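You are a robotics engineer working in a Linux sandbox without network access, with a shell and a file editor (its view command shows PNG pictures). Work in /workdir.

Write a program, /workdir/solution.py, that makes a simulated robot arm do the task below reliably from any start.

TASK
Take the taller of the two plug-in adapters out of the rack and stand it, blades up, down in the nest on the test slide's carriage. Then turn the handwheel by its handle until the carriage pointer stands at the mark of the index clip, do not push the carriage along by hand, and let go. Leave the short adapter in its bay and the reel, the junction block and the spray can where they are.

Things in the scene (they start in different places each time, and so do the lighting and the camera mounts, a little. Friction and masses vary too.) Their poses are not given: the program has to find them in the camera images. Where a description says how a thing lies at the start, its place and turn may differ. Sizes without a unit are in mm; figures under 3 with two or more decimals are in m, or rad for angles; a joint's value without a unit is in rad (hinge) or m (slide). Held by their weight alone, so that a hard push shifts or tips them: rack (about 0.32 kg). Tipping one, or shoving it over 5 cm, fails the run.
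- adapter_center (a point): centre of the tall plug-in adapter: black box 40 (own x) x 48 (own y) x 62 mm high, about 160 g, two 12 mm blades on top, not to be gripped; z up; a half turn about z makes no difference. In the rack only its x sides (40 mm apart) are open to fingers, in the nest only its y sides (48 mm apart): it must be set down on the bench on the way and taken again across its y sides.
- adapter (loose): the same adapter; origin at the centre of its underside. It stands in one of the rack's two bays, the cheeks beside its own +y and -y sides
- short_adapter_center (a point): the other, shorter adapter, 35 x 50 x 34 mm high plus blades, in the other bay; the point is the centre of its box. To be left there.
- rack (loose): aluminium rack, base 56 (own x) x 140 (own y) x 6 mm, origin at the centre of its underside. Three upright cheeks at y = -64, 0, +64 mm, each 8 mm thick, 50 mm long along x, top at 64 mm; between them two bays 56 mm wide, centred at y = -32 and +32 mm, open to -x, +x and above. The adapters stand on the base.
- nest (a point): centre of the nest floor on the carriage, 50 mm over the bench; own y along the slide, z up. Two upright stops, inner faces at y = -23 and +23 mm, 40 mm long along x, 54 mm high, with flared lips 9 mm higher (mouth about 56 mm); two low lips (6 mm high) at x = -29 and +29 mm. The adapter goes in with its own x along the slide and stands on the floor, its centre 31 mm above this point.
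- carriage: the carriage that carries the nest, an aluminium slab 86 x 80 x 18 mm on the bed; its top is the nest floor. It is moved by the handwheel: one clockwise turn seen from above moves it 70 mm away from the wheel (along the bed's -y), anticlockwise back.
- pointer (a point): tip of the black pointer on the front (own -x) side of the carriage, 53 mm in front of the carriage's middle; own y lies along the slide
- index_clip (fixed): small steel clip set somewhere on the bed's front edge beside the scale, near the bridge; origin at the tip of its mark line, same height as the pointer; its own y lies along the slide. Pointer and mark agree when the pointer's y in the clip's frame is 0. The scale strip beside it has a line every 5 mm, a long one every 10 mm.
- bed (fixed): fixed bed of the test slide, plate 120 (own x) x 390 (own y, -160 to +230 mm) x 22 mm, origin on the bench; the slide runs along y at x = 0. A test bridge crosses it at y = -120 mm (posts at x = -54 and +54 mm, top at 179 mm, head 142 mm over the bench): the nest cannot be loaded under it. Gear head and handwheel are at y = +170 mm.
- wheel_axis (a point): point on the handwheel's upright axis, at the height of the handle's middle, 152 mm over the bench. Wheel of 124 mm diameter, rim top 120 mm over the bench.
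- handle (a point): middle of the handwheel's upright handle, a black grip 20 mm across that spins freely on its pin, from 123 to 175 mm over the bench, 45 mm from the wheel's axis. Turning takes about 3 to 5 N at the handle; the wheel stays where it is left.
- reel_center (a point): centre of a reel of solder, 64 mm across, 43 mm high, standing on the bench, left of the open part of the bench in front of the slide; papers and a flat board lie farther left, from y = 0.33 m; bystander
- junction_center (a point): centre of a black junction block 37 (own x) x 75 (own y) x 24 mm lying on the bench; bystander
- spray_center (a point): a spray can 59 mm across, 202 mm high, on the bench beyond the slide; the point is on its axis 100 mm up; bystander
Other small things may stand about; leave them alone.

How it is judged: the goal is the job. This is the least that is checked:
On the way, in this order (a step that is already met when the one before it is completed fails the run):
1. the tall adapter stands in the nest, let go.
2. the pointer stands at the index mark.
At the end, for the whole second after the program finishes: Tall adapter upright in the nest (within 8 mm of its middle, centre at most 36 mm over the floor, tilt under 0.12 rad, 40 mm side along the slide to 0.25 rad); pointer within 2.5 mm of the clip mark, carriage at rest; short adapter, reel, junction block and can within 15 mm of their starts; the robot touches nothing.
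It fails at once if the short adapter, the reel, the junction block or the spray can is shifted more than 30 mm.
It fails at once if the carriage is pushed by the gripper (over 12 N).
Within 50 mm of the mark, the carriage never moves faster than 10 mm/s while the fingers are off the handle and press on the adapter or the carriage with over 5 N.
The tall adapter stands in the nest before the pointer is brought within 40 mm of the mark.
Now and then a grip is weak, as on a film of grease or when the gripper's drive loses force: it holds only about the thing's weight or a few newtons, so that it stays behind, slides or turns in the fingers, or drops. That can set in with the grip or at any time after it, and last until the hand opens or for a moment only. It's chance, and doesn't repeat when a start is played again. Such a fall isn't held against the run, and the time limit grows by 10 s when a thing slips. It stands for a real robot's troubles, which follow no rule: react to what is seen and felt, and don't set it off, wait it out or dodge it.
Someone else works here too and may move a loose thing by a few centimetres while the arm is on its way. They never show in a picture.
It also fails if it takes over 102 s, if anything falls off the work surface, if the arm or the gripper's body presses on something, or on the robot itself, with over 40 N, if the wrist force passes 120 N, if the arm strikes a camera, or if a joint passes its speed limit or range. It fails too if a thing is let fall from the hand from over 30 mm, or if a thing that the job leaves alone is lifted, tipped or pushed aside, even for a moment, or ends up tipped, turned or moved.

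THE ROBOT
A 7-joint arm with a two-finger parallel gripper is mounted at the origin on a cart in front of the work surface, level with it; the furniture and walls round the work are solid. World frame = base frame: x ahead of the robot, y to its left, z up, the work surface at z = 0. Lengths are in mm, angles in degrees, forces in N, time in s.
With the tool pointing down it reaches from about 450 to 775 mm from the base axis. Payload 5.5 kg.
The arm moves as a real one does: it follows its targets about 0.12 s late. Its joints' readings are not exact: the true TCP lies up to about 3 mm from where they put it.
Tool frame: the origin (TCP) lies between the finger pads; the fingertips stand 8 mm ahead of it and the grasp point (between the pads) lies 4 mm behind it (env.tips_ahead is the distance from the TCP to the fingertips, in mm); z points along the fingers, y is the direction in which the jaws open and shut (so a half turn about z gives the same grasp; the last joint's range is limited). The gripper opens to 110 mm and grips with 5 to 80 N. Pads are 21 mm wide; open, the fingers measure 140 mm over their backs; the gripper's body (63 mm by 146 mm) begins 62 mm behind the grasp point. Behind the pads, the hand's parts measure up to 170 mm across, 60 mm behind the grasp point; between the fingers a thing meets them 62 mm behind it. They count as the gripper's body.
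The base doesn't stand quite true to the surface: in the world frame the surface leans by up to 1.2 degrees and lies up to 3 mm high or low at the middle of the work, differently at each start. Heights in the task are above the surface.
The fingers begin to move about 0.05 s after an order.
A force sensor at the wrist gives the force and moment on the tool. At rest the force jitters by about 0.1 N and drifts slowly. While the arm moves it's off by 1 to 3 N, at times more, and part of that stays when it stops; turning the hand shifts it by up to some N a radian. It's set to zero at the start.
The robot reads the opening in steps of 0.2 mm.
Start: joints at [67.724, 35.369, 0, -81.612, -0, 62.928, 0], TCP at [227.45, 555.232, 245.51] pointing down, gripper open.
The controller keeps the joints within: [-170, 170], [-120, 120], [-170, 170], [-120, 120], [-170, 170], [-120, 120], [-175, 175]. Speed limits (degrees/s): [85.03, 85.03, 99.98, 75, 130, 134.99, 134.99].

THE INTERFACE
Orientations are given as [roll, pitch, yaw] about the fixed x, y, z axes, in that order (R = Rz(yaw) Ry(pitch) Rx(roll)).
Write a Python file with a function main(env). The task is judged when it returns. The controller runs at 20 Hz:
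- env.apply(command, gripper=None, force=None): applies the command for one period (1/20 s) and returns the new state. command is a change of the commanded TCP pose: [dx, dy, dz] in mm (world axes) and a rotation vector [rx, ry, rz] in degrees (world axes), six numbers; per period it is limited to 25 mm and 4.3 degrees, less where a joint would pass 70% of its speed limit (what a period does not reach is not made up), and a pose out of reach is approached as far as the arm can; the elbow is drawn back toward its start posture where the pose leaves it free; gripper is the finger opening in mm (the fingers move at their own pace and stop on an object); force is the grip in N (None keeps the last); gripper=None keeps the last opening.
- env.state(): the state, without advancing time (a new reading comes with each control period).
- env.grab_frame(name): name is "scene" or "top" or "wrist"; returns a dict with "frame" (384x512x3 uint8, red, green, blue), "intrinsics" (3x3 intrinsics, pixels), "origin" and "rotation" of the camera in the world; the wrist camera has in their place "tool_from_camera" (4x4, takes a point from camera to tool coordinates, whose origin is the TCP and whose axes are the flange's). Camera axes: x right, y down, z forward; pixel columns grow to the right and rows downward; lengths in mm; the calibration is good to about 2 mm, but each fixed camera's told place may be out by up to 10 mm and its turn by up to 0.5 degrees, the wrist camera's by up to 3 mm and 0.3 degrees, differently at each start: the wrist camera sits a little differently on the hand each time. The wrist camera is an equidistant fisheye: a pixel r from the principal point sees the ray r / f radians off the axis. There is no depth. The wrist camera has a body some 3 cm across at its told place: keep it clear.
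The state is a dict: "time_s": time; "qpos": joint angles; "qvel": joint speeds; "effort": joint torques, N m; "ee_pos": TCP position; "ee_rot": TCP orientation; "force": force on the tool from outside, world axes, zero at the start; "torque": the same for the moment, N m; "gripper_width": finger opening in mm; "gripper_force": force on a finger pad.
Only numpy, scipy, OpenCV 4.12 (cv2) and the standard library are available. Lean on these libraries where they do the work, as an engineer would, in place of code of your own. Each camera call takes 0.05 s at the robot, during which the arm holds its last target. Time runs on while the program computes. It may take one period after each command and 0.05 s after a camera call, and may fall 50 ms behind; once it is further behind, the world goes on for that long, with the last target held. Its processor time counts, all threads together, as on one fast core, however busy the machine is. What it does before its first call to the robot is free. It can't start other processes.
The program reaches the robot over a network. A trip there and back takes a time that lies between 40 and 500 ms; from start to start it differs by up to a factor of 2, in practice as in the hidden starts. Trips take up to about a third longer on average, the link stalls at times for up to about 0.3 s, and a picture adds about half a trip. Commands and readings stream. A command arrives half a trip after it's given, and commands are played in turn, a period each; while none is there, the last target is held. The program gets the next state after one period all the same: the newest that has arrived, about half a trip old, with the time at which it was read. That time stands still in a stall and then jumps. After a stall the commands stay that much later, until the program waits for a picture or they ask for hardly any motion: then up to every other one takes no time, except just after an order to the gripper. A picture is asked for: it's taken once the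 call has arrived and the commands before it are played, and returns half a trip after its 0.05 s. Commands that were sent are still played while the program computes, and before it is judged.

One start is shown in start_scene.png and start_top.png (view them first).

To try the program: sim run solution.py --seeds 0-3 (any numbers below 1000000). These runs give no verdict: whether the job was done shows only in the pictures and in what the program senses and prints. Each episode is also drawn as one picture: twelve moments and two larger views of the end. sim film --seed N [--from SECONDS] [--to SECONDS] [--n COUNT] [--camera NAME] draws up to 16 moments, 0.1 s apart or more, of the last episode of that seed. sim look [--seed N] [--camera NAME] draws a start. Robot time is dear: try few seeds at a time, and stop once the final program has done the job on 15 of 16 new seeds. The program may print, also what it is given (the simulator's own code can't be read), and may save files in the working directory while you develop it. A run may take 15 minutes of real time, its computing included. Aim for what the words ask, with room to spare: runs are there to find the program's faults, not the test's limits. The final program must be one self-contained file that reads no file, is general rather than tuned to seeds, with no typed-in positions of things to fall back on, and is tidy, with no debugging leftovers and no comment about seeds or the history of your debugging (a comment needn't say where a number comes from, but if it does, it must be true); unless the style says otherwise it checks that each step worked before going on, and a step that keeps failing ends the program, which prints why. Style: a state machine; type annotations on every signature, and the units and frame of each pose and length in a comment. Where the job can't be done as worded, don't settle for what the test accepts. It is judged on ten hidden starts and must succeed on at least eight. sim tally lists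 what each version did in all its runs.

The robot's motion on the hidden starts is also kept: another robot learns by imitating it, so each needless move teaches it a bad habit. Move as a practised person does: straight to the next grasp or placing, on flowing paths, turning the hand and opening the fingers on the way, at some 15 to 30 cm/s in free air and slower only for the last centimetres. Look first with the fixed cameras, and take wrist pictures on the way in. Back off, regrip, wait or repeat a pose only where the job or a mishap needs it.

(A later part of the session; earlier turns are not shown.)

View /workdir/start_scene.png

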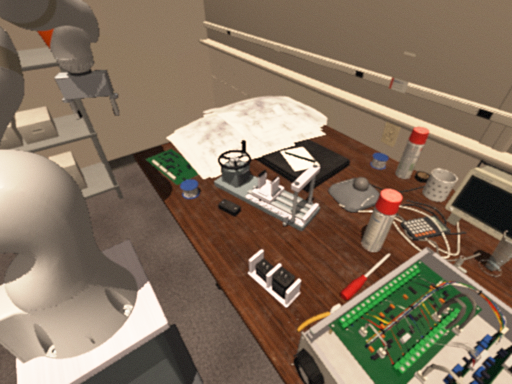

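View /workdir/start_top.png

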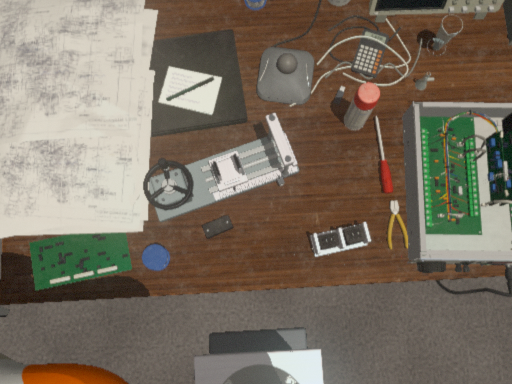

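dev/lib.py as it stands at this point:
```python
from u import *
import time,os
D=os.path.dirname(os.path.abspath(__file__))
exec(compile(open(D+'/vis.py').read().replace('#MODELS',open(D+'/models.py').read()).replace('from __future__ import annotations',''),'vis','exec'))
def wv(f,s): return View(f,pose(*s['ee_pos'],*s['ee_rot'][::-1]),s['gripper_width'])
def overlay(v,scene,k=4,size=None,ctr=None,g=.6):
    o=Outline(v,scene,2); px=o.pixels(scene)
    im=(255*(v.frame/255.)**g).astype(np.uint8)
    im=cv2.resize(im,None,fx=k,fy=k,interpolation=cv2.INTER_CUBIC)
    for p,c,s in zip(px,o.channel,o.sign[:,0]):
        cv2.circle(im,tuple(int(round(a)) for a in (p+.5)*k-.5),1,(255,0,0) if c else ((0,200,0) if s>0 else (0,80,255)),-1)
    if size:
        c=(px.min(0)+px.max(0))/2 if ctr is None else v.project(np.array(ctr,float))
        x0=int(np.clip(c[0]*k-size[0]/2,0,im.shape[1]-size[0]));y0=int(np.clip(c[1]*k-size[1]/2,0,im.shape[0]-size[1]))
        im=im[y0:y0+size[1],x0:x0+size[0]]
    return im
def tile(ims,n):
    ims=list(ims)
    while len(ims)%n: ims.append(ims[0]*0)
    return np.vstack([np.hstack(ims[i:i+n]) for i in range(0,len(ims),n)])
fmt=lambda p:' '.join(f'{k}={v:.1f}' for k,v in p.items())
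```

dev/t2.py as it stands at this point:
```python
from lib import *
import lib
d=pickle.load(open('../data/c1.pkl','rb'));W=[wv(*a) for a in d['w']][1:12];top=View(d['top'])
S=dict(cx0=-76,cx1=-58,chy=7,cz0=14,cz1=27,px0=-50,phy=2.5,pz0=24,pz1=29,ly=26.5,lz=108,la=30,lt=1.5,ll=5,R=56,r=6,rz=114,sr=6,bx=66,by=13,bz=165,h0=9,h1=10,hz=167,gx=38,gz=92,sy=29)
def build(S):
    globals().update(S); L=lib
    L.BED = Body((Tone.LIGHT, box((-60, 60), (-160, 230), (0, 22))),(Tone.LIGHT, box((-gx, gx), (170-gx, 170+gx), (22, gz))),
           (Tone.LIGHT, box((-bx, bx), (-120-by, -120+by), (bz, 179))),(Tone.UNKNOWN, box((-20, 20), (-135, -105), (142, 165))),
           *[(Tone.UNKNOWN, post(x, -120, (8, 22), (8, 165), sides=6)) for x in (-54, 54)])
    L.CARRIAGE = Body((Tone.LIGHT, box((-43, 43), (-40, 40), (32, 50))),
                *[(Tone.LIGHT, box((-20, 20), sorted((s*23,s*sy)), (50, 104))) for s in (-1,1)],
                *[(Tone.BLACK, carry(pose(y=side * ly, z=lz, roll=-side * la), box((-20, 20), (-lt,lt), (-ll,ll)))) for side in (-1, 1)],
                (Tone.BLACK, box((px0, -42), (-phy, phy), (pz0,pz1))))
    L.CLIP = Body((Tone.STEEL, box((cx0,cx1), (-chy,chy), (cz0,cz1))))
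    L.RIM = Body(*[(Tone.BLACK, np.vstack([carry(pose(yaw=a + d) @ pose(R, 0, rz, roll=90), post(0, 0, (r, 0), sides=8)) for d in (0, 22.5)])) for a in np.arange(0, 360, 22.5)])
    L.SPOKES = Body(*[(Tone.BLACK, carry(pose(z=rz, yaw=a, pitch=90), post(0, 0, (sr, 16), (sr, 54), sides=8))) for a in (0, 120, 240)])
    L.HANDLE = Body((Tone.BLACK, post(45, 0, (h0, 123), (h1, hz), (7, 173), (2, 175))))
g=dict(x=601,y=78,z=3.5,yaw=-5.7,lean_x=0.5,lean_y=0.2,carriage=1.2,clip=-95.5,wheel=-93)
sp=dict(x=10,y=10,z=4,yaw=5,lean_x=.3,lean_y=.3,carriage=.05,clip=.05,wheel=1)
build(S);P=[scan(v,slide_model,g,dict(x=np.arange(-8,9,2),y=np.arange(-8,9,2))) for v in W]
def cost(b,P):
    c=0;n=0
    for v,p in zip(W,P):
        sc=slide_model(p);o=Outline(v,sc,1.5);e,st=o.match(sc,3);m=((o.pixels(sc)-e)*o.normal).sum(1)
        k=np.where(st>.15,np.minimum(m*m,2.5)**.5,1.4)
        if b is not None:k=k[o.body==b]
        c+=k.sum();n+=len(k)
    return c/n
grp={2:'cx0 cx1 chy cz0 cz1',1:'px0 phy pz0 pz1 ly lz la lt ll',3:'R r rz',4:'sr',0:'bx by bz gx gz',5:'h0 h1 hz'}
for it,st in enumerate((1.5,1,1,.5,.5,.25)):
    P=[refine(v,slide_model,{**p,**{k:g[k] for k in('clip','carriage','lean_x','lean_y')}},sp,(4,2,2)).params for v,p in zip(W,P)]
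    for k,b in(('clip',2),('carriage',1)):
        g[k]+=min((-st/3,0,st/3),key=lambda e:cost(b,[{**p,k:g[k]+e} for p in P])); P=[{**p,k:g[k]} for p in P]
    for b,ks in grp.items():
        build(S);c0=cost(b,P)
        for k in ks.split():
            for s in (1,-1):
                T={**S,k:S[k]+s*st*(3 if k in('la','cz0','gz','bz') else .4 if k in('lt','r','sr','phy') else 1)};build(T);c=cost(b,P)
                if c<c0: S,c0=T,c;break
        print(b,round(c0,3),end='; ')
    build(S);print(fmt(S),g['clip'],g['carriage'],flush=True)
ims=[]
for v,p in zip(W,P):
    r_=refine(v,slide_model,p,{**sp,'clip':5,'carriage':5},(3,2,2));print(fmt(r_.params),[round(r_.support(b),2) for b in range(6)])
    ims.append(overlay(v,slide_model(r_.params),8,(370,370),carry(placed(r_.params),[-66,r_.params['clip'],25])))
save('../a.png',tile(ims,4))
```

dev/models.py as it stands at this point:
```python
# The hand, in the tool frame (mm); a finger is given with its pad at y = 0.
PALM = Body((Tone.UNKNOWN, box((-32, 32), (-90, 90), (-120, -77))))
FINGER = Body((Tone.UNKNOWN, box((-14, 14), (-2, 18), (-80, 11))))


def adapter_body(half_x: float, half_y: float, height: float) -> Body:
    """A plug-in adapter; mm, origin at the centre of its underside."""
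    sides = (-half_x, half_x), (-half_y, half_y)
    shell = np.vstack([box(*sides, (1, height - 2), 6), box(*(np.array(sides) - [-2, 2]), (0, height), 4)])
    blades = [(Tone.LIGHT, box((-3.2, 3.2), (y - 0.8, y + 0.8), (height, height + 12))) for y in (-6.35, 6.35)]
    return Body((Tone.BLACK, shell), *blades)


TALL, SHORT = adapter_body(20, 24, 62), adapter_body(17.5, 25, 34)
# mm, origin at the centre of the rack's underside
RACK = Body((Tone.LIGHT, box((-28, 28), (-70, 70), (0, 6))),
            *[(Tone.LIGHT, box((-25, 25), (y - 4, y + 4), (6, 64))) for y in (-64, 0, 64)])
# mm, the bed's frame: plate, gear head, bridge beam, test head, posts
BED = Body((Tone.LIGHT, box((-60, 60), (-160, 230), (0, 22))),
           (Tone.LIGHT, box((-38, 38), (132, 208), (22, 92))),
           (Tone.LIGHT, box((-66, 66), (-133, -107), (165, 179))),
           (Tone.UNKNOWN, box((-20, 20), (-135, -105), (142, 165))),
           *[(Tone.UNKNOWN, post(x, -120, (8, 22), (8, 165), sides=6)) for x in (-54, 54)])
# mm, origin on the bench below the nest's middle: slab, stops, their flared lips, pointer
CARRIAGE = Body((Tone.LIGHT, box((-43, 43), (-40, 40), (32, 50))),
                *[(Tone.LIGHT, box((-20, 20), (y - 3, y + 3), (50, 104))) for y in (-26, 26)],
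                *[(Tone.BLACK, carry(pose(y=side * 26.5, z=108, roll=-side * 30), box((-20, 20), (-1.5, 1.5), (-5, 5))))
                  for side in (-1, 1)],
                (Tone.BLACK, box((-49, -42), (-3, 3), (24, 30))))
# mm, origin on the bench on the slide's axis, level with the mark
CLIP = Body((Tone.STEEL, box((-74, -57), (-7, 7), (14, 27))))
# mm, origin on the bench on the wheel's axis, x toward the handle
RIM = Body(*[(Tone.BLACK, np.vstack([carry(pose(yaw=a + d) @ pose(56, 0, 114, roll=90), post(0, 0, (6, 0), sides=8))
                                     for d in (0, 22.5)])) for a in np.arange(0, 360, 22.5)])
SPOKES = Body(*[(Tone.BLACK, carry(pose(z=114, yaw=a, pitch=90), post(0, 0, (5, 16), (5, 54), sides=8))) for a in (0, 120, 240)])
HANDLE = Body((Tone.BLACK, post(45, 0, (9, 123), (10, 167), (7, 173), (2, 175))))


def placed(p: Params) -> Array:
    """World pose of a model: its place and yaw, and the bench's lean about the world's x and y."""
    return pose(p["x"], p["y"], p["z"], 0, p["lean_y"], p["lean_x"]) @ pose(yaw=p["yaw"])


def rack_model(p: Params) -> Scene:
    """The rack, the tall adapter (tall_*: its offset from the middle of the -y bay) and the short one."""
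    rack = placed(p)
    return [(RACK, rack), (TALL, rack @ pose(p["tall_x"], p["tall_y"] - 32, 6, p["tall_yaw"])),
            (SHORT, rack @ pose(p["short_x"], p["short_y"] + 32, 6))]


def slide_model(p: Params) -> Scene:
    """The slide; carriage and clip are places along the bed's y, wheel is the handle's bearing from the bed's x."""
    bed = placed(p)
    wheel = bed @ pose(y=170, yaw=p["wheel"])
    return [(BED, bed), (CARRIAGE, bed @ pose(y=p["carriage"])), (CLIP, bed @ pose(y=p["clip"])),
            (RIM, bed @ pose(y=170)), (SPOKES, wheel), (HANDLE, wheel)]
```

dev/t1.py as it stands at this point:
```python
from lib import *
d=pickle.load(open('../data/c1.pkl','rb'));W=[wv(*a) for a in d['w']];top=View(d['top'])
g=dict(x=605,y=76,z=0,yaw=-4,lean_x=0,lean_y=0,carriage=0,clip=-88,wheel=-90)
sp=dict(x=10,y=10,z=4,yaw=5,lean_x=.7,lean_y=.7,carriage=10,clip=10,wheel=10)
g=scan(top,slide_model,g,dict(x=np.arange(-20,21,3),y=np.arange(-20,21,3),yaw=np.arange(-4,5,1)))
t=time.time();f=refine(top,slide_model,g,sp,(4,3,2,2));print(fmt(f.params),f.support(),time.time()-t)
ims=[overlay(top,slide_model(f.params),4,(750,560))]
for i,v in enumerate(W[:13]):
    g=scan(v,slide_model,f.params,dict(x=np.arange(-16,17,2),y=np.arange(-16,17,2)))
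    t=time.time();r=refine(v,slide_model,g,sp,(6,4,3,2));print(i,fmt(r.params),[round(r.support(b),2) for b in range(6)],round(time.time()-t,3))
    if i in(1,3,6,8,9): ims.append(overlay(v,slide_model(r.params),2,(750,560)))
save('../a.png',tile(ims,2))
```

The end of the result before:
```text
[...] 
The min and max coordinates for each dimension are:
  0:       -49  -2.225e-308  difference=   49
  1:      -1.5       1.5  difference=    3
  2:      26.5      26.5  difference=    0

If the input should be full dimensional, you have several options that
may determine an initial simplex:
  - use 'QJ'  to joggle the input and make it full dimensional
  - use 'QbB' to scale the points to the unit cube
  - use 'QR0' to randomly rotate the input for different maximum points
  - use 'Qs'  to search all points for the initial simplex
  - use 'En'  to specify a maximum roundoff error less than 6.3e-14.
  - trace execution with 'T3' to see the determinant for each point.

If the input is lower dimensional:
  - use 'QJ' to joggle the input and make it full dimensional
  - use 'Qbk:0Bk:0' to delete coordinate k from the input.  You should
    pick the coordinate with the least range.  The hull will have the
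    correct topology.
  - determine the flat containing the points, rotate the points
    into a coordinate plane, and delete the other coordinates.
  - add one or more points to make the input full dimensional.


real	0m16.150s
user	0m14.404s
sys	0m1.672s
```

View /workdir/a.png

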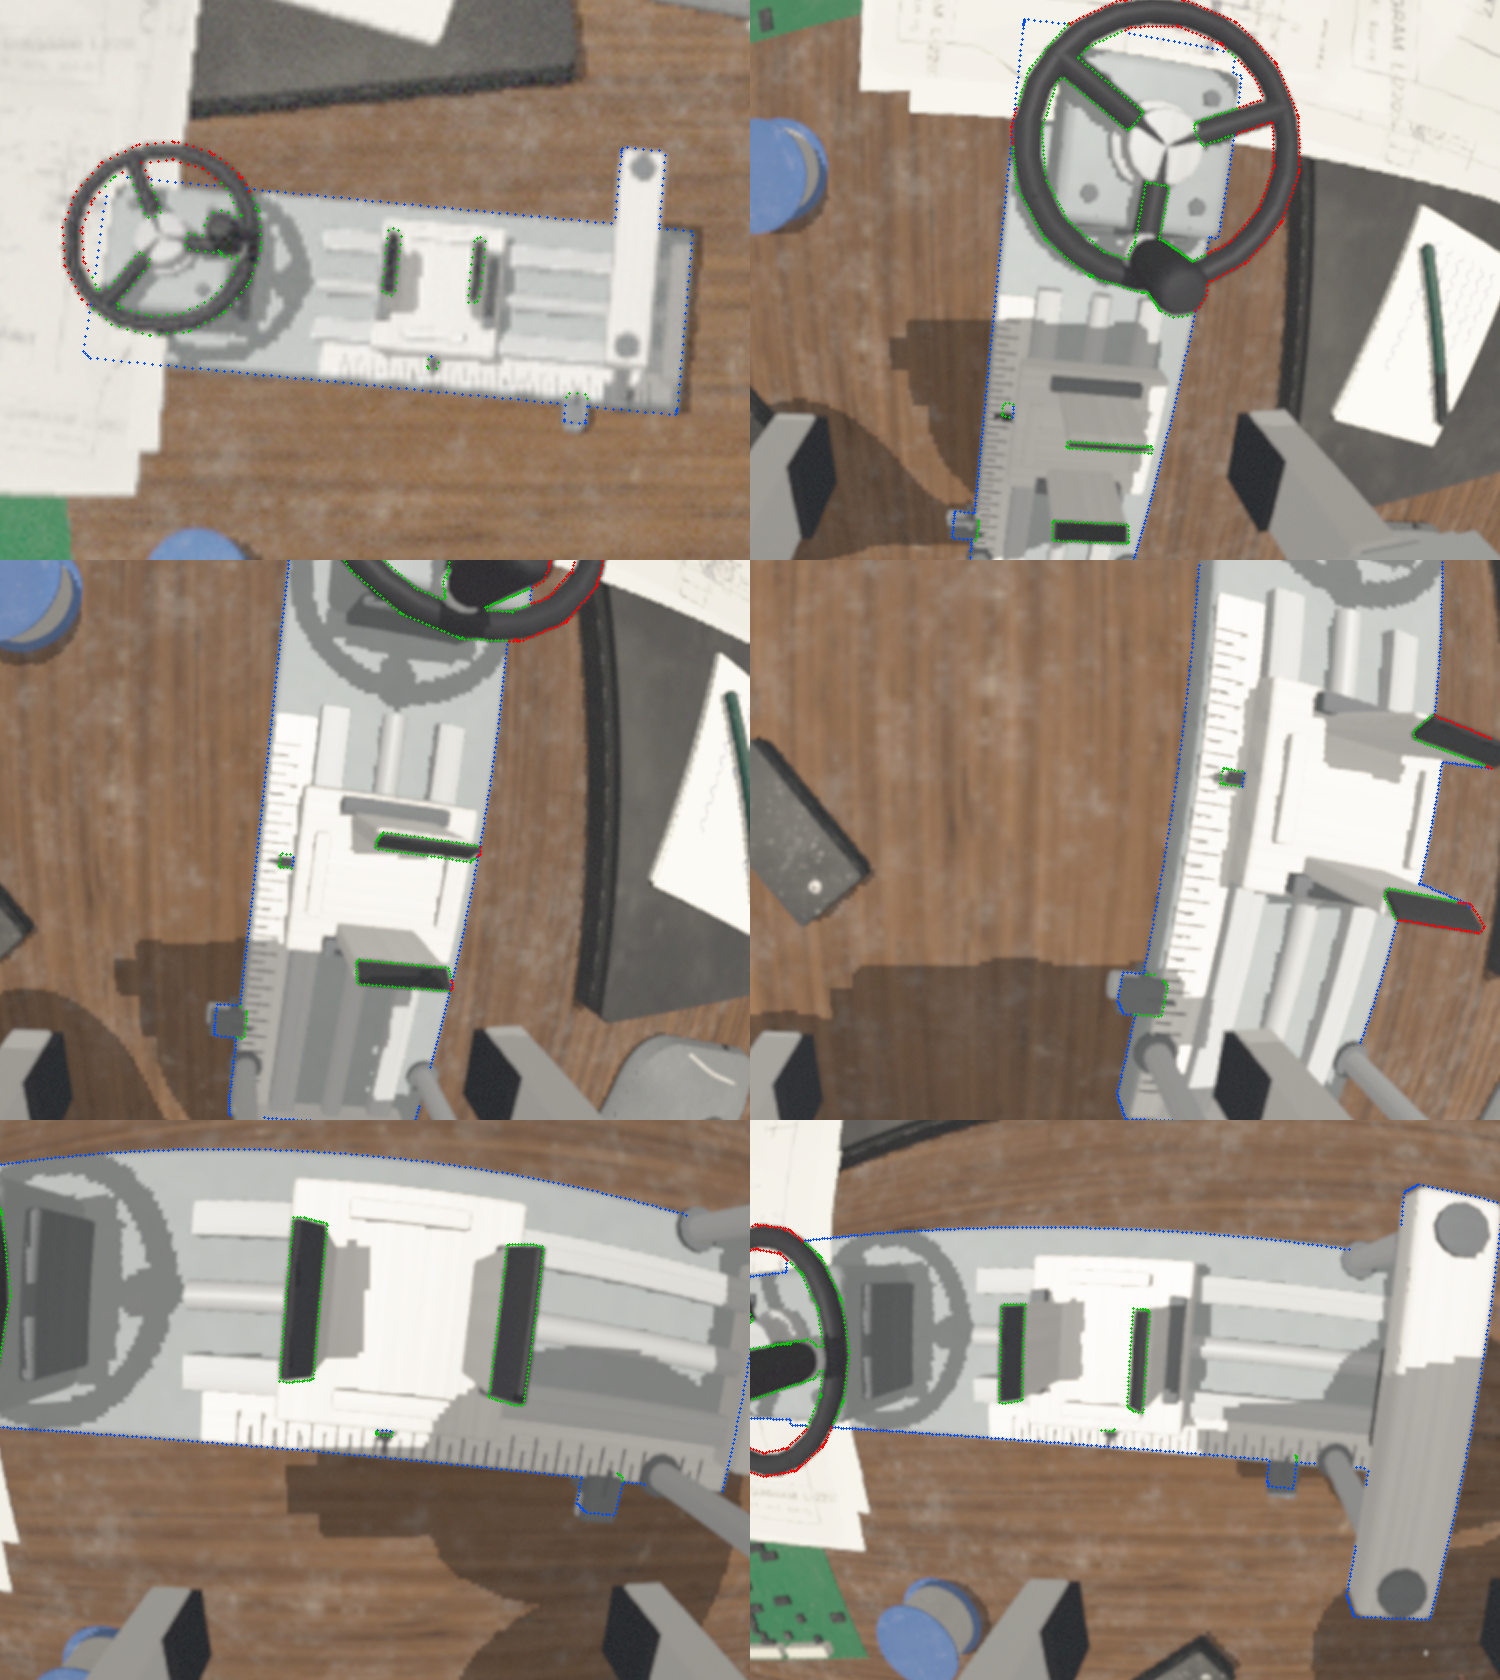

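```bash
cd /workdir/dev; sed -i 's/pz0=24,pz1=29/pz0=25.5,kx=-80,kr=5,kz=12,k0=-75/; s/(pz0,pz1)/(pz0,pz0+2.5)/; s/px0 phy pz0 pz1/px0 phy pz0/; s/cx0 cx1 chy cz0 cz1/cx0 cx1 chy cz0 cz1 kx kr kz/; s/(cz0,cz1))))/(cz0,cz1))),(Tone.STEEL,carry(pose(z=kz,pitch=90),post(0,0,(kr,kx),(kr,-70),sides=10))))/; s/cx0=-76/cx0=-73/' t2.py; time OMP_NUM_THREADS=1 python3 t2.py
```

View /workdir/a.png

```text
2 0.873; 1 0.567; 3 0.588; 4 0.632; 0 0.468; 5 0.69; cx0=-74.5 cx1=-58.0 chy=7.0 cz0=14.0 cz1=28.5 px0=-50.0 phy=1.9 pz0=27.0 kx=-80.0 kr=5.0 kz=12.0 k0=-75.0 ly=26.5 lz=108.0 la=30.0 lt=1.5 ll=5.0 R=56.0 r=6.0 rz=114.0 sr=6.0 bx=64.5 by=13.0 bz=165.0 h0=9.0 h1=10.0 hz=167.0 gx=38.0 gz=92.0 sy=29.0 -95.0 1.2
2 0.789; 1 0.551; 3 0.59; 4 0.629; 0 0.442; 5 0.69; cx0=-75.5 cx1=-58.0 chy=7.0 cz0=14.0 cz1=28.5 px0=-49.0 phy=1.9 pz0=28.0 kx=-80.0 kr=6.0 kz=13.0 k0=-75.0 ly=26.5 lz=108.0 la=30.0 lt=1.5 ll=5.0 R=56.0 r=6.0 rz=114.0 sr=6.0 bx=64.5 by=13.0 bz=165.0 h0=9.0 h1=10.0 hz=167.0 gx=38.0 gz=92.0 sy=29.0 -95.0 1.2
2 0.712; 1 0.547; 3 0.591; 4 0.631; 0 0.443; 5 0.687; cx0=-76.5 cx1=-58.0 chy=7.0 cz0=14.0 cz1=28.5 px0=-48.0 phy=1.9 pz0=29.0 kx=-80.0 kr=6.0 kz=13.0 k0=-75.0 ly=26.5 lz=108.0 la=30.0 lt=1.5 ll=5.0 R=56.0 r=6.0 rz=114.0 sr=6.0 bx=64.5 by=13.0 bz=165.0 h0=9.0 h1=10.0 hz=167.0 gx=37.0 gz=95.0 sy=29.0 -95.0 1.2
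2 0.636; 1 0.545; 3 0.591; 4 0.582; 0 0.442; 5 0.681; cx0=-77.0 cx1=-57.5 chy=7.0 cz0=14.0 cz1=28.5 px0=-47.5 phy=1.9 pz0=29.0 kx=-79.5 kr=6.0 kz=13.5 k0=-75.0 ly=26.5 lz=108.0 la=30.0 lt=1.5 ll=5.0 R=56.0 r=6.0 rz=114.0 sr=5.8 bx=64.5 by=13.0 bz=165.0 h0=9.5 h1=10.0 hz=167.0 gx=36.5 gz=95.0 sy=29.0 -95.0 1.2
2 0.554; 1 0.545; 3 0.592; 4 0.563; 0 0.442; 5 0.635; cx0=-77.5 cx1=-57.5 chy=7.5 cz0=15.5 cz1=28.0 px0=-47.0 phy=2.1 pz0=29.0 kx=-79.5 kr=6.0 kz=13.5 k0=-75.0 ly=26.5 lz=108.0 la=30.0 lt=1.5 ll=5.0 R=56.0 r=6.0 rz=114.0 sr=5.8 bx=64.5 by=13.0 bz=165.0 h0=9.5 h1=10.0 hz=167.0 gx=36.5 gz=95.0 sy=29.0 -94.83333333333333 1.2
2 0.522; 1 0.508; 3 0.589; 4 0.568; 0 0.44; 5 0.632; cx0=-77.8 cx1=-57.8 chy=7.5 cz0=14.8 cz1=28.2 px0=-46.8 phy=2.2 pz0=29.2 kx=-79.2 kr=6.0 kz=13.5 k0=-75.0 ly=26.8 lz=107.8 la=30.8 lt=1.6 ll=5.2 R=56.0 r=6.0 rz=114.2 sr=5.8 bx=64.5 by=13.0 bz=165.8 h0=9.8 h1=10.0 hz=167.2 gx=36.5 gz=95.0 sy=29.0 -94.83333333333333 1.2
x=601.4 y=78.8 z=5.0 yaw=-5.6 lean_x=1.2 lean_y=0.0 carriage=1.8 clip=-95.5 wheel=-93.1 [0.69, 0.91, 0.72, 0.85, 0.81, 0.85]
x=601.7 y=79.6 z=4.8 yaw=-5.6 lean_x=1.4 lean_y=0.0 carriage=2.1 clip=-96.4 wheel=-93.5 [0.85, 0.59, 0.88, 0.86, 0.8, 0.82]
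x=602.8 y=77.6 z=2.2 yaw=-5.7 lean_x=0.6 lean_y=0.3 carriage=0.7 clip=-95.2 wheel=-94.8 [0.83, 0.94, 0.83, 0.75, 0.33, 0.62]
x=602.4 y=77.4 z=3.1 yaw=-5.7 lean_x=0.4 lean_y=0.0 carriage=1.1 clip=-94.7 wheel=-93.0 [0.82, 0.98, 0.81, 0.8, 0.0, 0.0]
x=602.7 y=77.5 z=3.3 yaw=-5.7 lean_x=0.5 lean_y=0.4 carriage=0.9 clip=-94.5 wheel=-95.0 [0.97, 0.76, 0.82, 0.61, 0.0, 0.33]
x=603.8 y=77.0 z=3.0 yaw=-5.7 lean_x=0.6 lean_y=0.6 carriage=1.4 clip=-94.3 wheel=-93.0 [0.97, 0.86, 0.76, 0.0, 0.0, 0.0]
x=598.0 y=78.9 z=3.7 yaw=-5.6 lean_x=1.0 lean_y=-0.0 carriage=1.0 clip=-94.9 wheel=-93.7 [0.63, 0.93, 0.85, 0.78, 0.57, 0.58]
x=598.1 y=79.2 z=3.6 yaw=-5.6 lean_x=1.0 lean_y=-0.1 carriage=1.1 clip=-95.1 wheel=-93.4 [0.7, 0.97, 0.85, 0.74, 0.0, 0.71]
x=598.6 y=81.1 z=2.7 yaw=-5.6 lean_x=1.5 lean_y=-0.2 carriage=1.2 clip=-95.5 wheel=-93.5 [0.82, 0.97, 0.74, 0.87, 0.69, 0.71]
x=597.5 y=80.4 z=4.0 yaw=-5.7 lean_x=1.5 lean_y=-0.2 carriage=1.8 clip=-95.7 wheel=-93.4 [0.67, 0.91, 0.92, 0.86, 0.81, 0.57]
x=599.9 y=86.1 z=2.6 yaw=-5.7 lean_x=1.7 lean_y=-0.5 carriage=1.2 clip=-95.3 wheel=-93.0 [0.93, 0.94, 0.75, 0.0, 0.0, 0.0]

real	1m3.654s
user	0m57.145s
sys	0m6.486s
```

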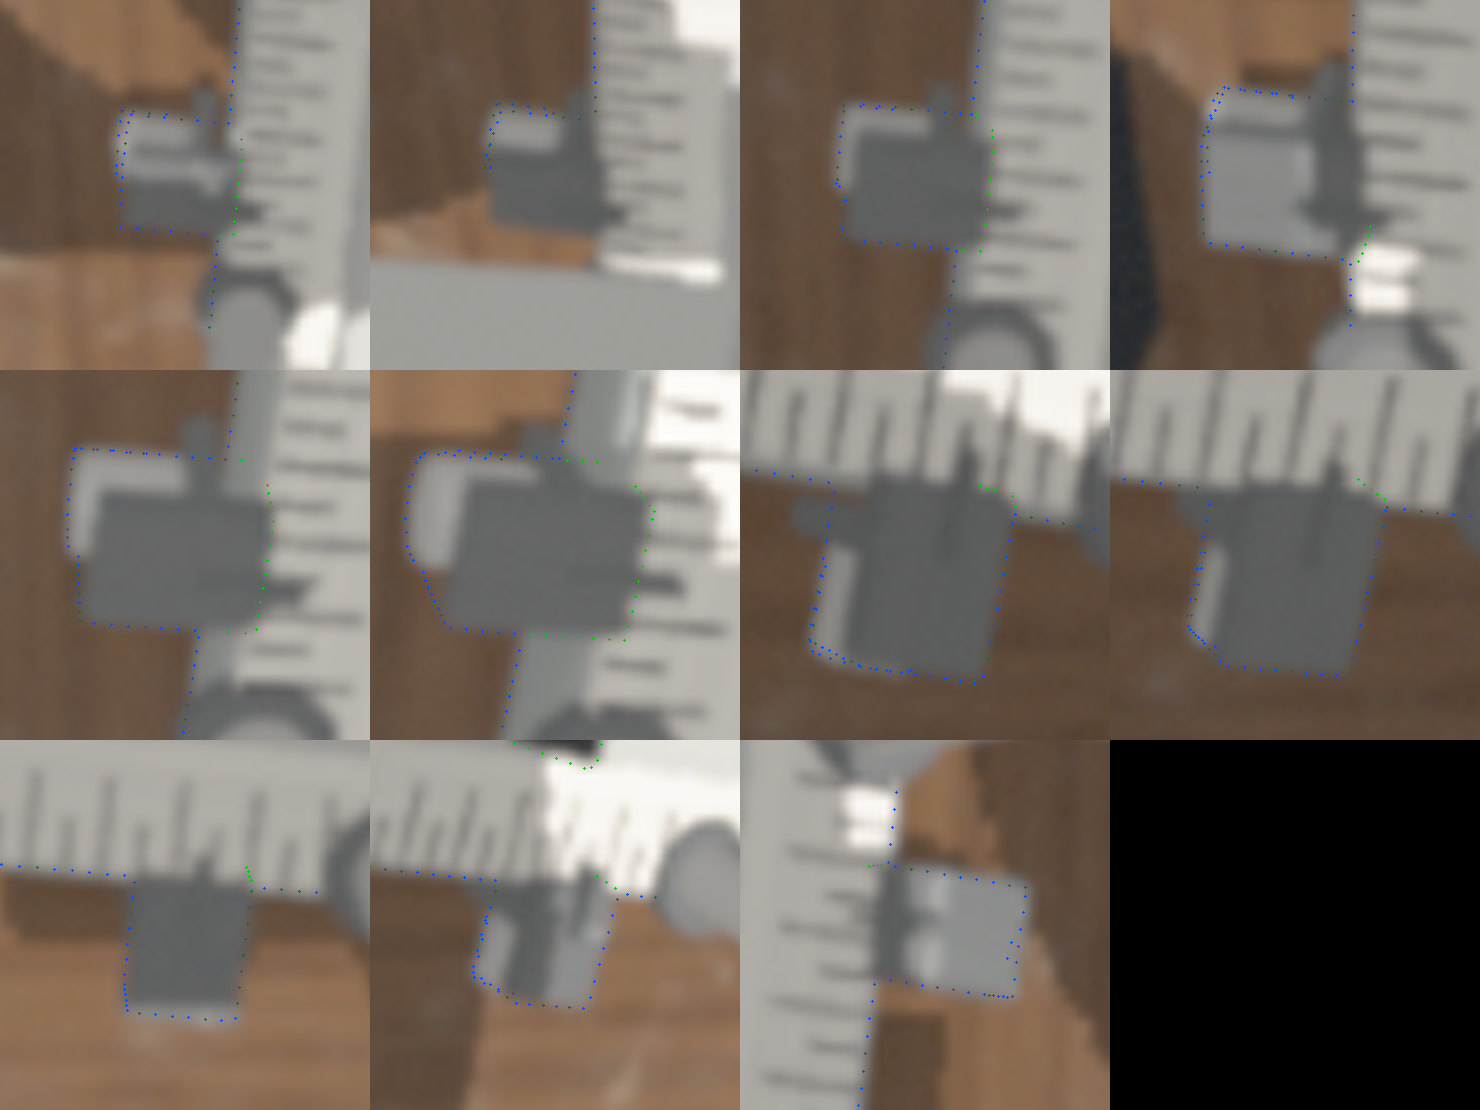

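```bash
cd /workdir/dev; python3 - <<'E'
s=open('models.py').read()
s=s.replace("box((-38, 38), (132, 208), (22, 92))","box((-36, 36), (134, 206), (22, 95))").replace("(-66, 66), (-133","(-64.5, 64.5), (-133")
s=s.replace("pose(y=side * 26.5, z=108, roll=-side * 30), box((-20, 20), (-1.5, 1.5), (-5, 5))","pose(y=side * 26.8, z=107.8, roll=-side * 30), box((-20, 20), (-1.6, 1.6), (-5.2, 5.2))")
s=s.replace("box((-49, -42), (-3, 3), (24, 30))","box((-47, -42), (-2.2, 2.2), (28.5, 31.5))")
s=s.replace("box((-74, -57), (-7, 7), (14, 27))))","box((-78, -58), (-7.5, 7.5), (15, 28))), (Tone.STEEL, box((-79, -64), (-5.5, 5.5), (9, 15))))")
s=s.replace("(5, 16), (5, 54)","(5.8, 16), (5.8, 54)").replace("(9, 123), (10, 167)","(10, 123), (10, 167)")
open('models.py','w').write(s)
E
cat > t3.py <<'E'
from lib import *
import copy
d=pickle.load(open('../data/c1.pkl','rb'));raw=d['w'][0:13];W=[wv(*a) for a in raw]
g=dict(x=601,y=78,z=3.5,yaw=-5.7,lean_x=0.5,lean_y=0.2,carriage=1.2,clip=-95,wheel=-93)
sp=dict(x=10,y=10,z=4,yaw=5,lean_x=.7,lean_y=.7,carriage=1,clip=1,wheel=2)
P=[refine(v,slide_model,scan(v,slide_model,g,dict(x=np.arange(-8,9,2),y=np.arange(-8,9,2))),sp).params for v in W]
obs=[]
for v,p in zip(W,P):
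    sc=slide_model(p);o=Outline(v,sc,2);e,st=o.match(sc,2);obs.append((o,e,st>.2))
names=['x','y','z','yaw','lean_x','lean_y']
def res(x,full=False):
    r=[];rr=[]
    for i,((o,e,k),p) in enumerate(zip(obs,P)):
        q={**p,'carriage':x[5],'clip':x[6],'wheel':x[7],**dict(zip(names,x[10+6*i:16+6*i]))}
        u=(o.pixels(slide_model(q))-o.view.centre); rad=np.linalg.norm(u,axis=1,keepdims=True)/297
        u=o.view.centre+u*(1+x[0]+x[1]*rad**2)+x[2:4]
        m=((u-e)*o.normal).sum(1)+x[4]*(o.sign[:,0]>0)*(o.channel==0)+x[8]*(o.sign[:,0]<0)+x[9]*o.channel
        r.append(m[k])
    return np.concatenate(r+[x[2:4]*.5])
x0=np.array([0,0,0,0,0,1.2,-95,-93,0,0]+[p[n] for p in P for n in names])
print(np.median(abs(res(x0))))
s=least_squares(res,x0,loss='cauchy',f_scale=.4,x_scale='jac',max_nfev=30);np.set_printoptions(precision=4);print(s.x[:10],np.median(abs(s.fun)));np.set_printoptions(precision=2);print(s.x[10:].reshape(-1,6))
E
OMP_NUM_THREADS=1 python3 t3.py
```

```text
0.3282928182379554
[  0.0076  -0.002   -0.3196   1.3103  -0.0764   1.2387 -94.8485 -93.5054  -0.2356  -0.1268] 0.260884413208337
[[601.23  80.81   3.13  -5.53   1.47   0.15]
 [601.92  80.46   1.79  -5.44   1.73   0.1 ]
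 [602.15  80.51   2.98  -5.55   1.64  -0.05]
 [602.78  78.22   1.03  -5.73   0.74   0.2 ]
 [602.71  78.29   1.65  -5.63   0.71  -0.07]
 [602.62  78.11   2.22  -5.67   0.75   0.54]
 [603.68  78.19   1.82  -5.65   0.85   0.7 ]
 [598.5   78.85   2.76  -5.57   1.14  -0.14]
 [598.67  78.95   2.5   -5.63   1.05  -0.22]
 [599.4   80.25   1.17  -5.6    1.3   -0.28]
 [598.29  80.81   1.44  -5.68   1.83  -0.35]
 [599.52  84.63   1.06  -5.65   1.33  -0.44]
 [599.73  81.67   3.53  -5.66   1.23  -0.63]]
```

```bash
cd /workdir/dev; sed -i 's/pose(56, 0, 114, roll=90)/pose(56, 0, 114, roll=90)/; s/for d in (0, 22.5)\])) for a in np.arange(0, 360, 22.5)/for d in (0, 20)])) for a in range(0, 360, 20)/' models.py
cat >> vis.py <<'E'


def discover(view: View, model: Model, guess: Params, yaws: Iterable[float]) -> Params:
    """Find a model anywhere in the top picture by matching drawings of it at the given yaws (degrees)."""
    colours = {Tone.BENCH: (20, 120), Tone.LIGHT: (170, 120), Tone.BLACK: (50, 40), Tone.STEEL: (90, 100)}
    picture = cv2.pyrDown(np.minimum(np.moveaxis(view.channels, 0, -1), np.float32([190, 120])))
    origin = view.project(placed(guess)[:3, 3])
    best = (-1.0, guess)
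    for yaw in yaws:
        parts = [(carry(at, vertices), tone) for body, at in model({**guess, "yaw": yaw})
                 for tone, vertices in zip(body.tones, body.vertices) if tone != Tone.UNKNOWN]
        shapes = [(view.project(points), tone) for points, tone in sorted(parts, key=lambda part: part[0][:, 2].max())]
        corners = np.vstack([pixels for pixels, _ in shapes])
        corner = corners.min(0) - 4
        drawing = np.full((*(corners.max(0) + 4 - corner).astype(int)[::-1], 2), colours[Tone.BENCH], np.float32)
        for pixels, tone in shapes:
            cv2.fillConvexPoly(drawing, cv2.convexHull((pixels - corner).round().astype(np.int32)), colours[tone])
        _, score, _, where = cv2.minMaxLoc(cv2.matchTemplate(picture, cv2.pyrDown(drawing), cv2.TM_CCOEFF_NORMED))
        if score > best[0]:
            x, y, _ = view.on_plane(origin + 2 * np.array(where) - corner, guess["z"])
            best = (score, {**guess, "x": x, "y": y, "yaw": yaw})
    return best[1]


def span(half: float, step: float) -> Array:
    """Offsets from -half to +half."""
    return np.arange(-half, half + step / 2, step)
E
cat > t4.py <<'E'
from lib import *
import glob
B=dict(x=600,y=0,z=0,yaw=0,lean_x=0,lean_y=0)
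ims=[];im2=[]
for fn in sorted(glob.glob('../data/t*.pkl')):
    d=pickle.load(open(fn,'rb'));t=time.time();top=View(d['top']);sc=View(d['scene'])
    g=discover(top,lambda p:[slide_model(p)[i] for i in (0,3)],{**B,'carriage':0,'clip':-90,'wheel':0},span(48,6));t1=time.time()-t
    g=scan(top,lambda p:[slide_model(p)[i] for i in (0,3)],g,dict(x=span(15,3),y=span(15,3),yaw=span(5,1)))
    g=refine(top,lambda p:[slide_model(p)[i] for i in (0,3)],g,dict(x=10,y=10,yaw=5),(3,2)).params
    g=scan(top,slide_model,g,dict(carriage=span(70,2)),1)
    g=scan(top,slide_model,g,dict(clip=span(24,2)),2)
    fs=[]
    best=max((scan(top,slide_model,{**g,'wheel':w},dict(wheel=span(20,4)),4) for w in (0,40,80)),key=lambda p:refine(top,slide_model,p,dict(wheel=5),(2,)).support(4))
    fs=[refine(top,slide_model,{**best,'wheel':best['wheel']+w},dict(x=5,y=5,z=5,yaw=3,carriage=5,clip=5,wheel=5),(2,2)) for w in(0,120,240)]
    f=max(fs,key=lambda f:f.support(5));t2=time.time()-t
    print(fmt(f.params),[round(f.support(b),2) for b in range(6)],[round(x.support(5),2) for x in fs],round(t1,2),round(t2,2))
    ims.append(overlay(top,slide_model(f.params),3,(540,330)))
    t=time.time()
    g=discover(top,rack_model,{**B,'tall_x':0,'tall_y':0,'tall_yaw':0,'short_x':0,'short_y':0},range(-90,90,10))
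    rs=[]
    for w in(0,180):
        h=scan(top,rack_model,{**g,'yaw':g['yaw']+w},dict(x=span(10,2),y=span(10,2),yaw=span(8,2)))
        r=refine(top,rack_model,h,dict(x=5,y=5,yaw=5,tall_x=2,short_x=2),(2,2))
        h=scan(sc,rack_model,r.params,dict(x=span(20,2.5),y=span(20,2.5)))
        r2=refine(sc,rack_model,h,dict(x=5,y=5,yaw=2),(2,2))
        rs.append((r,r2))
    r,r2=max(rs,key=lambda a:a[0].support(1,2)+a[1].support(1,2))
    print('   ',fmt(r.params),[[round(x.support(1,2),2) for x in a] for a in rs],round(r.support(),2),round(time.time()-t,2))
    im2+=[overlay(top,rack_model(r.params),4,(270,200)),overlay(sc,rack_model(r2.params),3,(270,200))]
save('../a.png',tile(ims,3));save('../b.png',tile(im2,6))
E
OMP_NUM_THREADS=1 python3 t4.py
```

View /workdir/a.png

View /workdir/b.png

```text
x=556.7 y=-75.5 z=0.5 yaw=-2.3 lean_x=0.0 lean_y=0.0 carriage=-5.7 clip=-107.4 wheel=224.1 [0.63, 0.77, 0.82, 0.81, 0.94, 0.86] [0.27, 0.3, 0.86] 0.06 0.14
    x=390.7 y=-167.7 z=0.0 yaw=-13.7 lean_x=0.0 lean_y=0.0 tall_x=-0.4 tall_y=0.0 tall_yaw=0.0 short_x=0.3 short_y=0.0 [[0.78, 0.84], [0.4, 0.33]] 0.87 0.08
x=577.9 y=-5.9 z=-8.6 yaw=-4.8 lean_x=0.0 lean_y=0.0 carriage=-12.1 clip=-92.6 wheel=196.4 [0.95, 0.85, 0.75, 0.88, 0.93, 0.89] [0.31, 0.89, 0.46] 0.06 0.13
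    x=406.9 y=-145.3 z=0.0 yaw=201.7 lean_x=0.0 lean_y=0.0 tall_x=1.7 tall_y=0.0 tall_yaw=0.0 short_x=0.0 short_y=0.0 [[0.33, 0.48], [0.93, 0.88]] 0.88 0.08
x=241.6 y=127.4 z=0.3 yaw=0.1 lean_x=0.0 lean_y=0.0 carriage=64.0 clip=-106.0 wheel=-16.0 [0.37, 0.0, 0.0, 0.05, 0.0, 0.0] [0.0, 0.0, 0.0] 0.06 0.13
    x=466.6 y=-196.6 z=0.0 yaw=170.8 lean_x=0.0 lean_y=0.0 tall_x=-1.6 tall_y=0.0 tall_yaw=0.0 short_x=-1.1 short_y=0.0 [[0.34, 0.45], [0.76, 0.89]] 0.83 0.08
x=609.4 y=-1.3 z=-8.0 yaw=0.0 lean_x=0.0 lean_y=0.0 carriage=17.8 clip=-107.6 wheel=-8.5 [0.78, 0.81, 0.74, 0.83, 0.88, 0.77] [0.77, 0.31, 0.4] 0.06 0.13
    x=424.9 y=-154.7 z=0.0 yaw=-10.3 lean_x=0.0 lean_y=0.0 tall_x=0.9 tall_y=0.0 tall_yaw=0.0 short_x=4.3 short_y=0.0 [[0.84, 0.93], [0.37, 0.47]] 0.92 0.08
x=250.0 y=106.7 z=-0.1 yaw=-0.2 lean_x=0.0 lean_y=0.0 carriage=-68.0 clip=-108.9 wheel=-8.0 [0.38, 0.0, 0.21, 0.05, 0.0, 0.0] [0.0, 0.0, 0.0] 0.06 0.12
    x=458.5 y=-143.1 z=0.0 yaw=2.2 lean_x=0.0 lean_y=0.0 tall_x=1.5 tall_y=0.0 tall_yaw=0.0 short_x=0.3 short_y=0.0 [[0.75, 0.8], [0.41, 0.44]] 0.82 0.08
x=625.2 y=-34.3 z=2.4 yaw=-0.2 lean_x=0.0 lean_y=0.0 carriage=-6.6 clip=-92.6 wheel=221.7 [0.72, 0.75, 0.72, 0.84, 0.77, 0.81] [0.46, 0.33, 0.81] 0.06 0.13
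    x=427.2 y=-164.4 z=0.0 yaw=186.3 lean_x=0.0 lean_y=0.0 tall_x=-0.6 tall_y=0.0 tall_yaw=0.0 short_x=-1.1 short_y=0.0 [[0.33, 0.46], [0.74, 0.93]] 0.82 0.08
x=241.5 y=84.3 z=-0.1 yaw=-0.1 lean_x=0.0 lean_y=0.0 carriage=-40.0 clip=-114.1 wheel=12.0 [0.39, 0.0, 0.0, 0.06, 0.0, 0.0] [0.0, 0.0, 0.0] 0.06 0.12
    x=473.6 y=-167.2 z=0.0 yaw=-21.0 lean_x=0.0 lean_y=0.0 tall_x=2.4 tall_y=0.0 tall_yaw=0.0 short_x=-0.9 short_y=0.0 [[0.84, 0.96], [0.37, 0.38]] 0.91 0.08
x=253.1 y=131.1 z=-0.3 yaw=-0.2 lean_x=0.0 lean_y=0.0 carriage=36.0 clip=-104.0 wheel=12.0 [0.36, 0.0, 0.0, 0.06, 0.0, 0.0] [0.0, 0.0, 0.0] 0.06 0.13
    x=473.0 y=-145.7 z=0.0 yaw=181.4 lean_x=0.0 lean_y=0.0 tall_x=-1.7 tall_y=0.0 tall_yaw=0.0 short_x=-1.5 short_y=0.0 [[0.34, 0.45], [0.87, 0.86]] 0.86 0.08
x=641.0 y=15.7 z=-0.0 yaw=2.8 lean_x=0.0 lean_y=0.0 carriage=-3.0 clip=-101.7 wheel=243.6 [0.87, 0.81, 0.85, 0.75, 0.93, 0.85] [0.17, 0.22, 0.85] 0.06 0.12
    x=489.7 y=-170.9 z=0.0 yaw=-23.4 lean_x=0.0 lean_y=0.0 tall_x=0.3 tall_y=0.0 tall_yaw=0.0 short_x=3.5 short_y=0.0 [[0.85, 0.87], [0.49, 0.27]] 0.88 0.08
x=628.2 y=-0.9 z=-3.6 yaw=2.4 lean_x=0.0 lean_y=0.0 carriage=14.9 clip=-94.1 wheel=-25.9 [0.82, 0.78, 0.8, 0.76, 0.84, 0.8] [0.8, 0.43, 0.44] 0.06 0.13
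    x=462.0 y=-190.9 z=0.0 yaw=181.7 lean_x=0.0 lean_y=0.0 tall_x=-2.2 tall_y=0.0 tall_yaw=0.0 short_x=-2.9 short_y=0.0 [[0.26, 0.33], [0.81, 0.95]] 0.84 0.08
x=579.8 y=43.0 z=-10.3 yaw=-4.4 lean_x=0.0 lean_y=0.0 carriage=-9.6 clip=-109.2 wheel=210.8 [0.89, 0.91, 0.68, 0.82, 0.9, 0.94] [0.15, 0.94, 0.47] 0.06 0.13
    x=456.4 y=-212.9 z=0.0 yaw=-16.9 lean_x=0.0 lean_y=0.0 tall_x=3.8 tall_y=0.0 tall_yaw=0.0 short_x=2.0 short_y=0.0 [[0.81, 0.93], [0.32, 0.42]] 0.86 0.08
x=600.4 y=-7.5 z=-5.4 yaw=14.6 lean_x=0.0 lean_y=0.0 carriage=-10.3 clip=-102.4 wheel=202.1 [0.97, 0.91, 0.67, 0.88, 0.87, 0.94] [0.62, 0.94, 0.5] 0.06 0.13
    x=466.6 y=-209.4 z=0.0 yaw=-5.3 lean_x=0.0 lean_y=0.0 tall_x=2.9 tall_y=0.0 tall_yaw=0.0 short_x=0.6 short_y=0.0 [[0.74, 0.95], [0.38, 0.41]] 0.83 0.08
```

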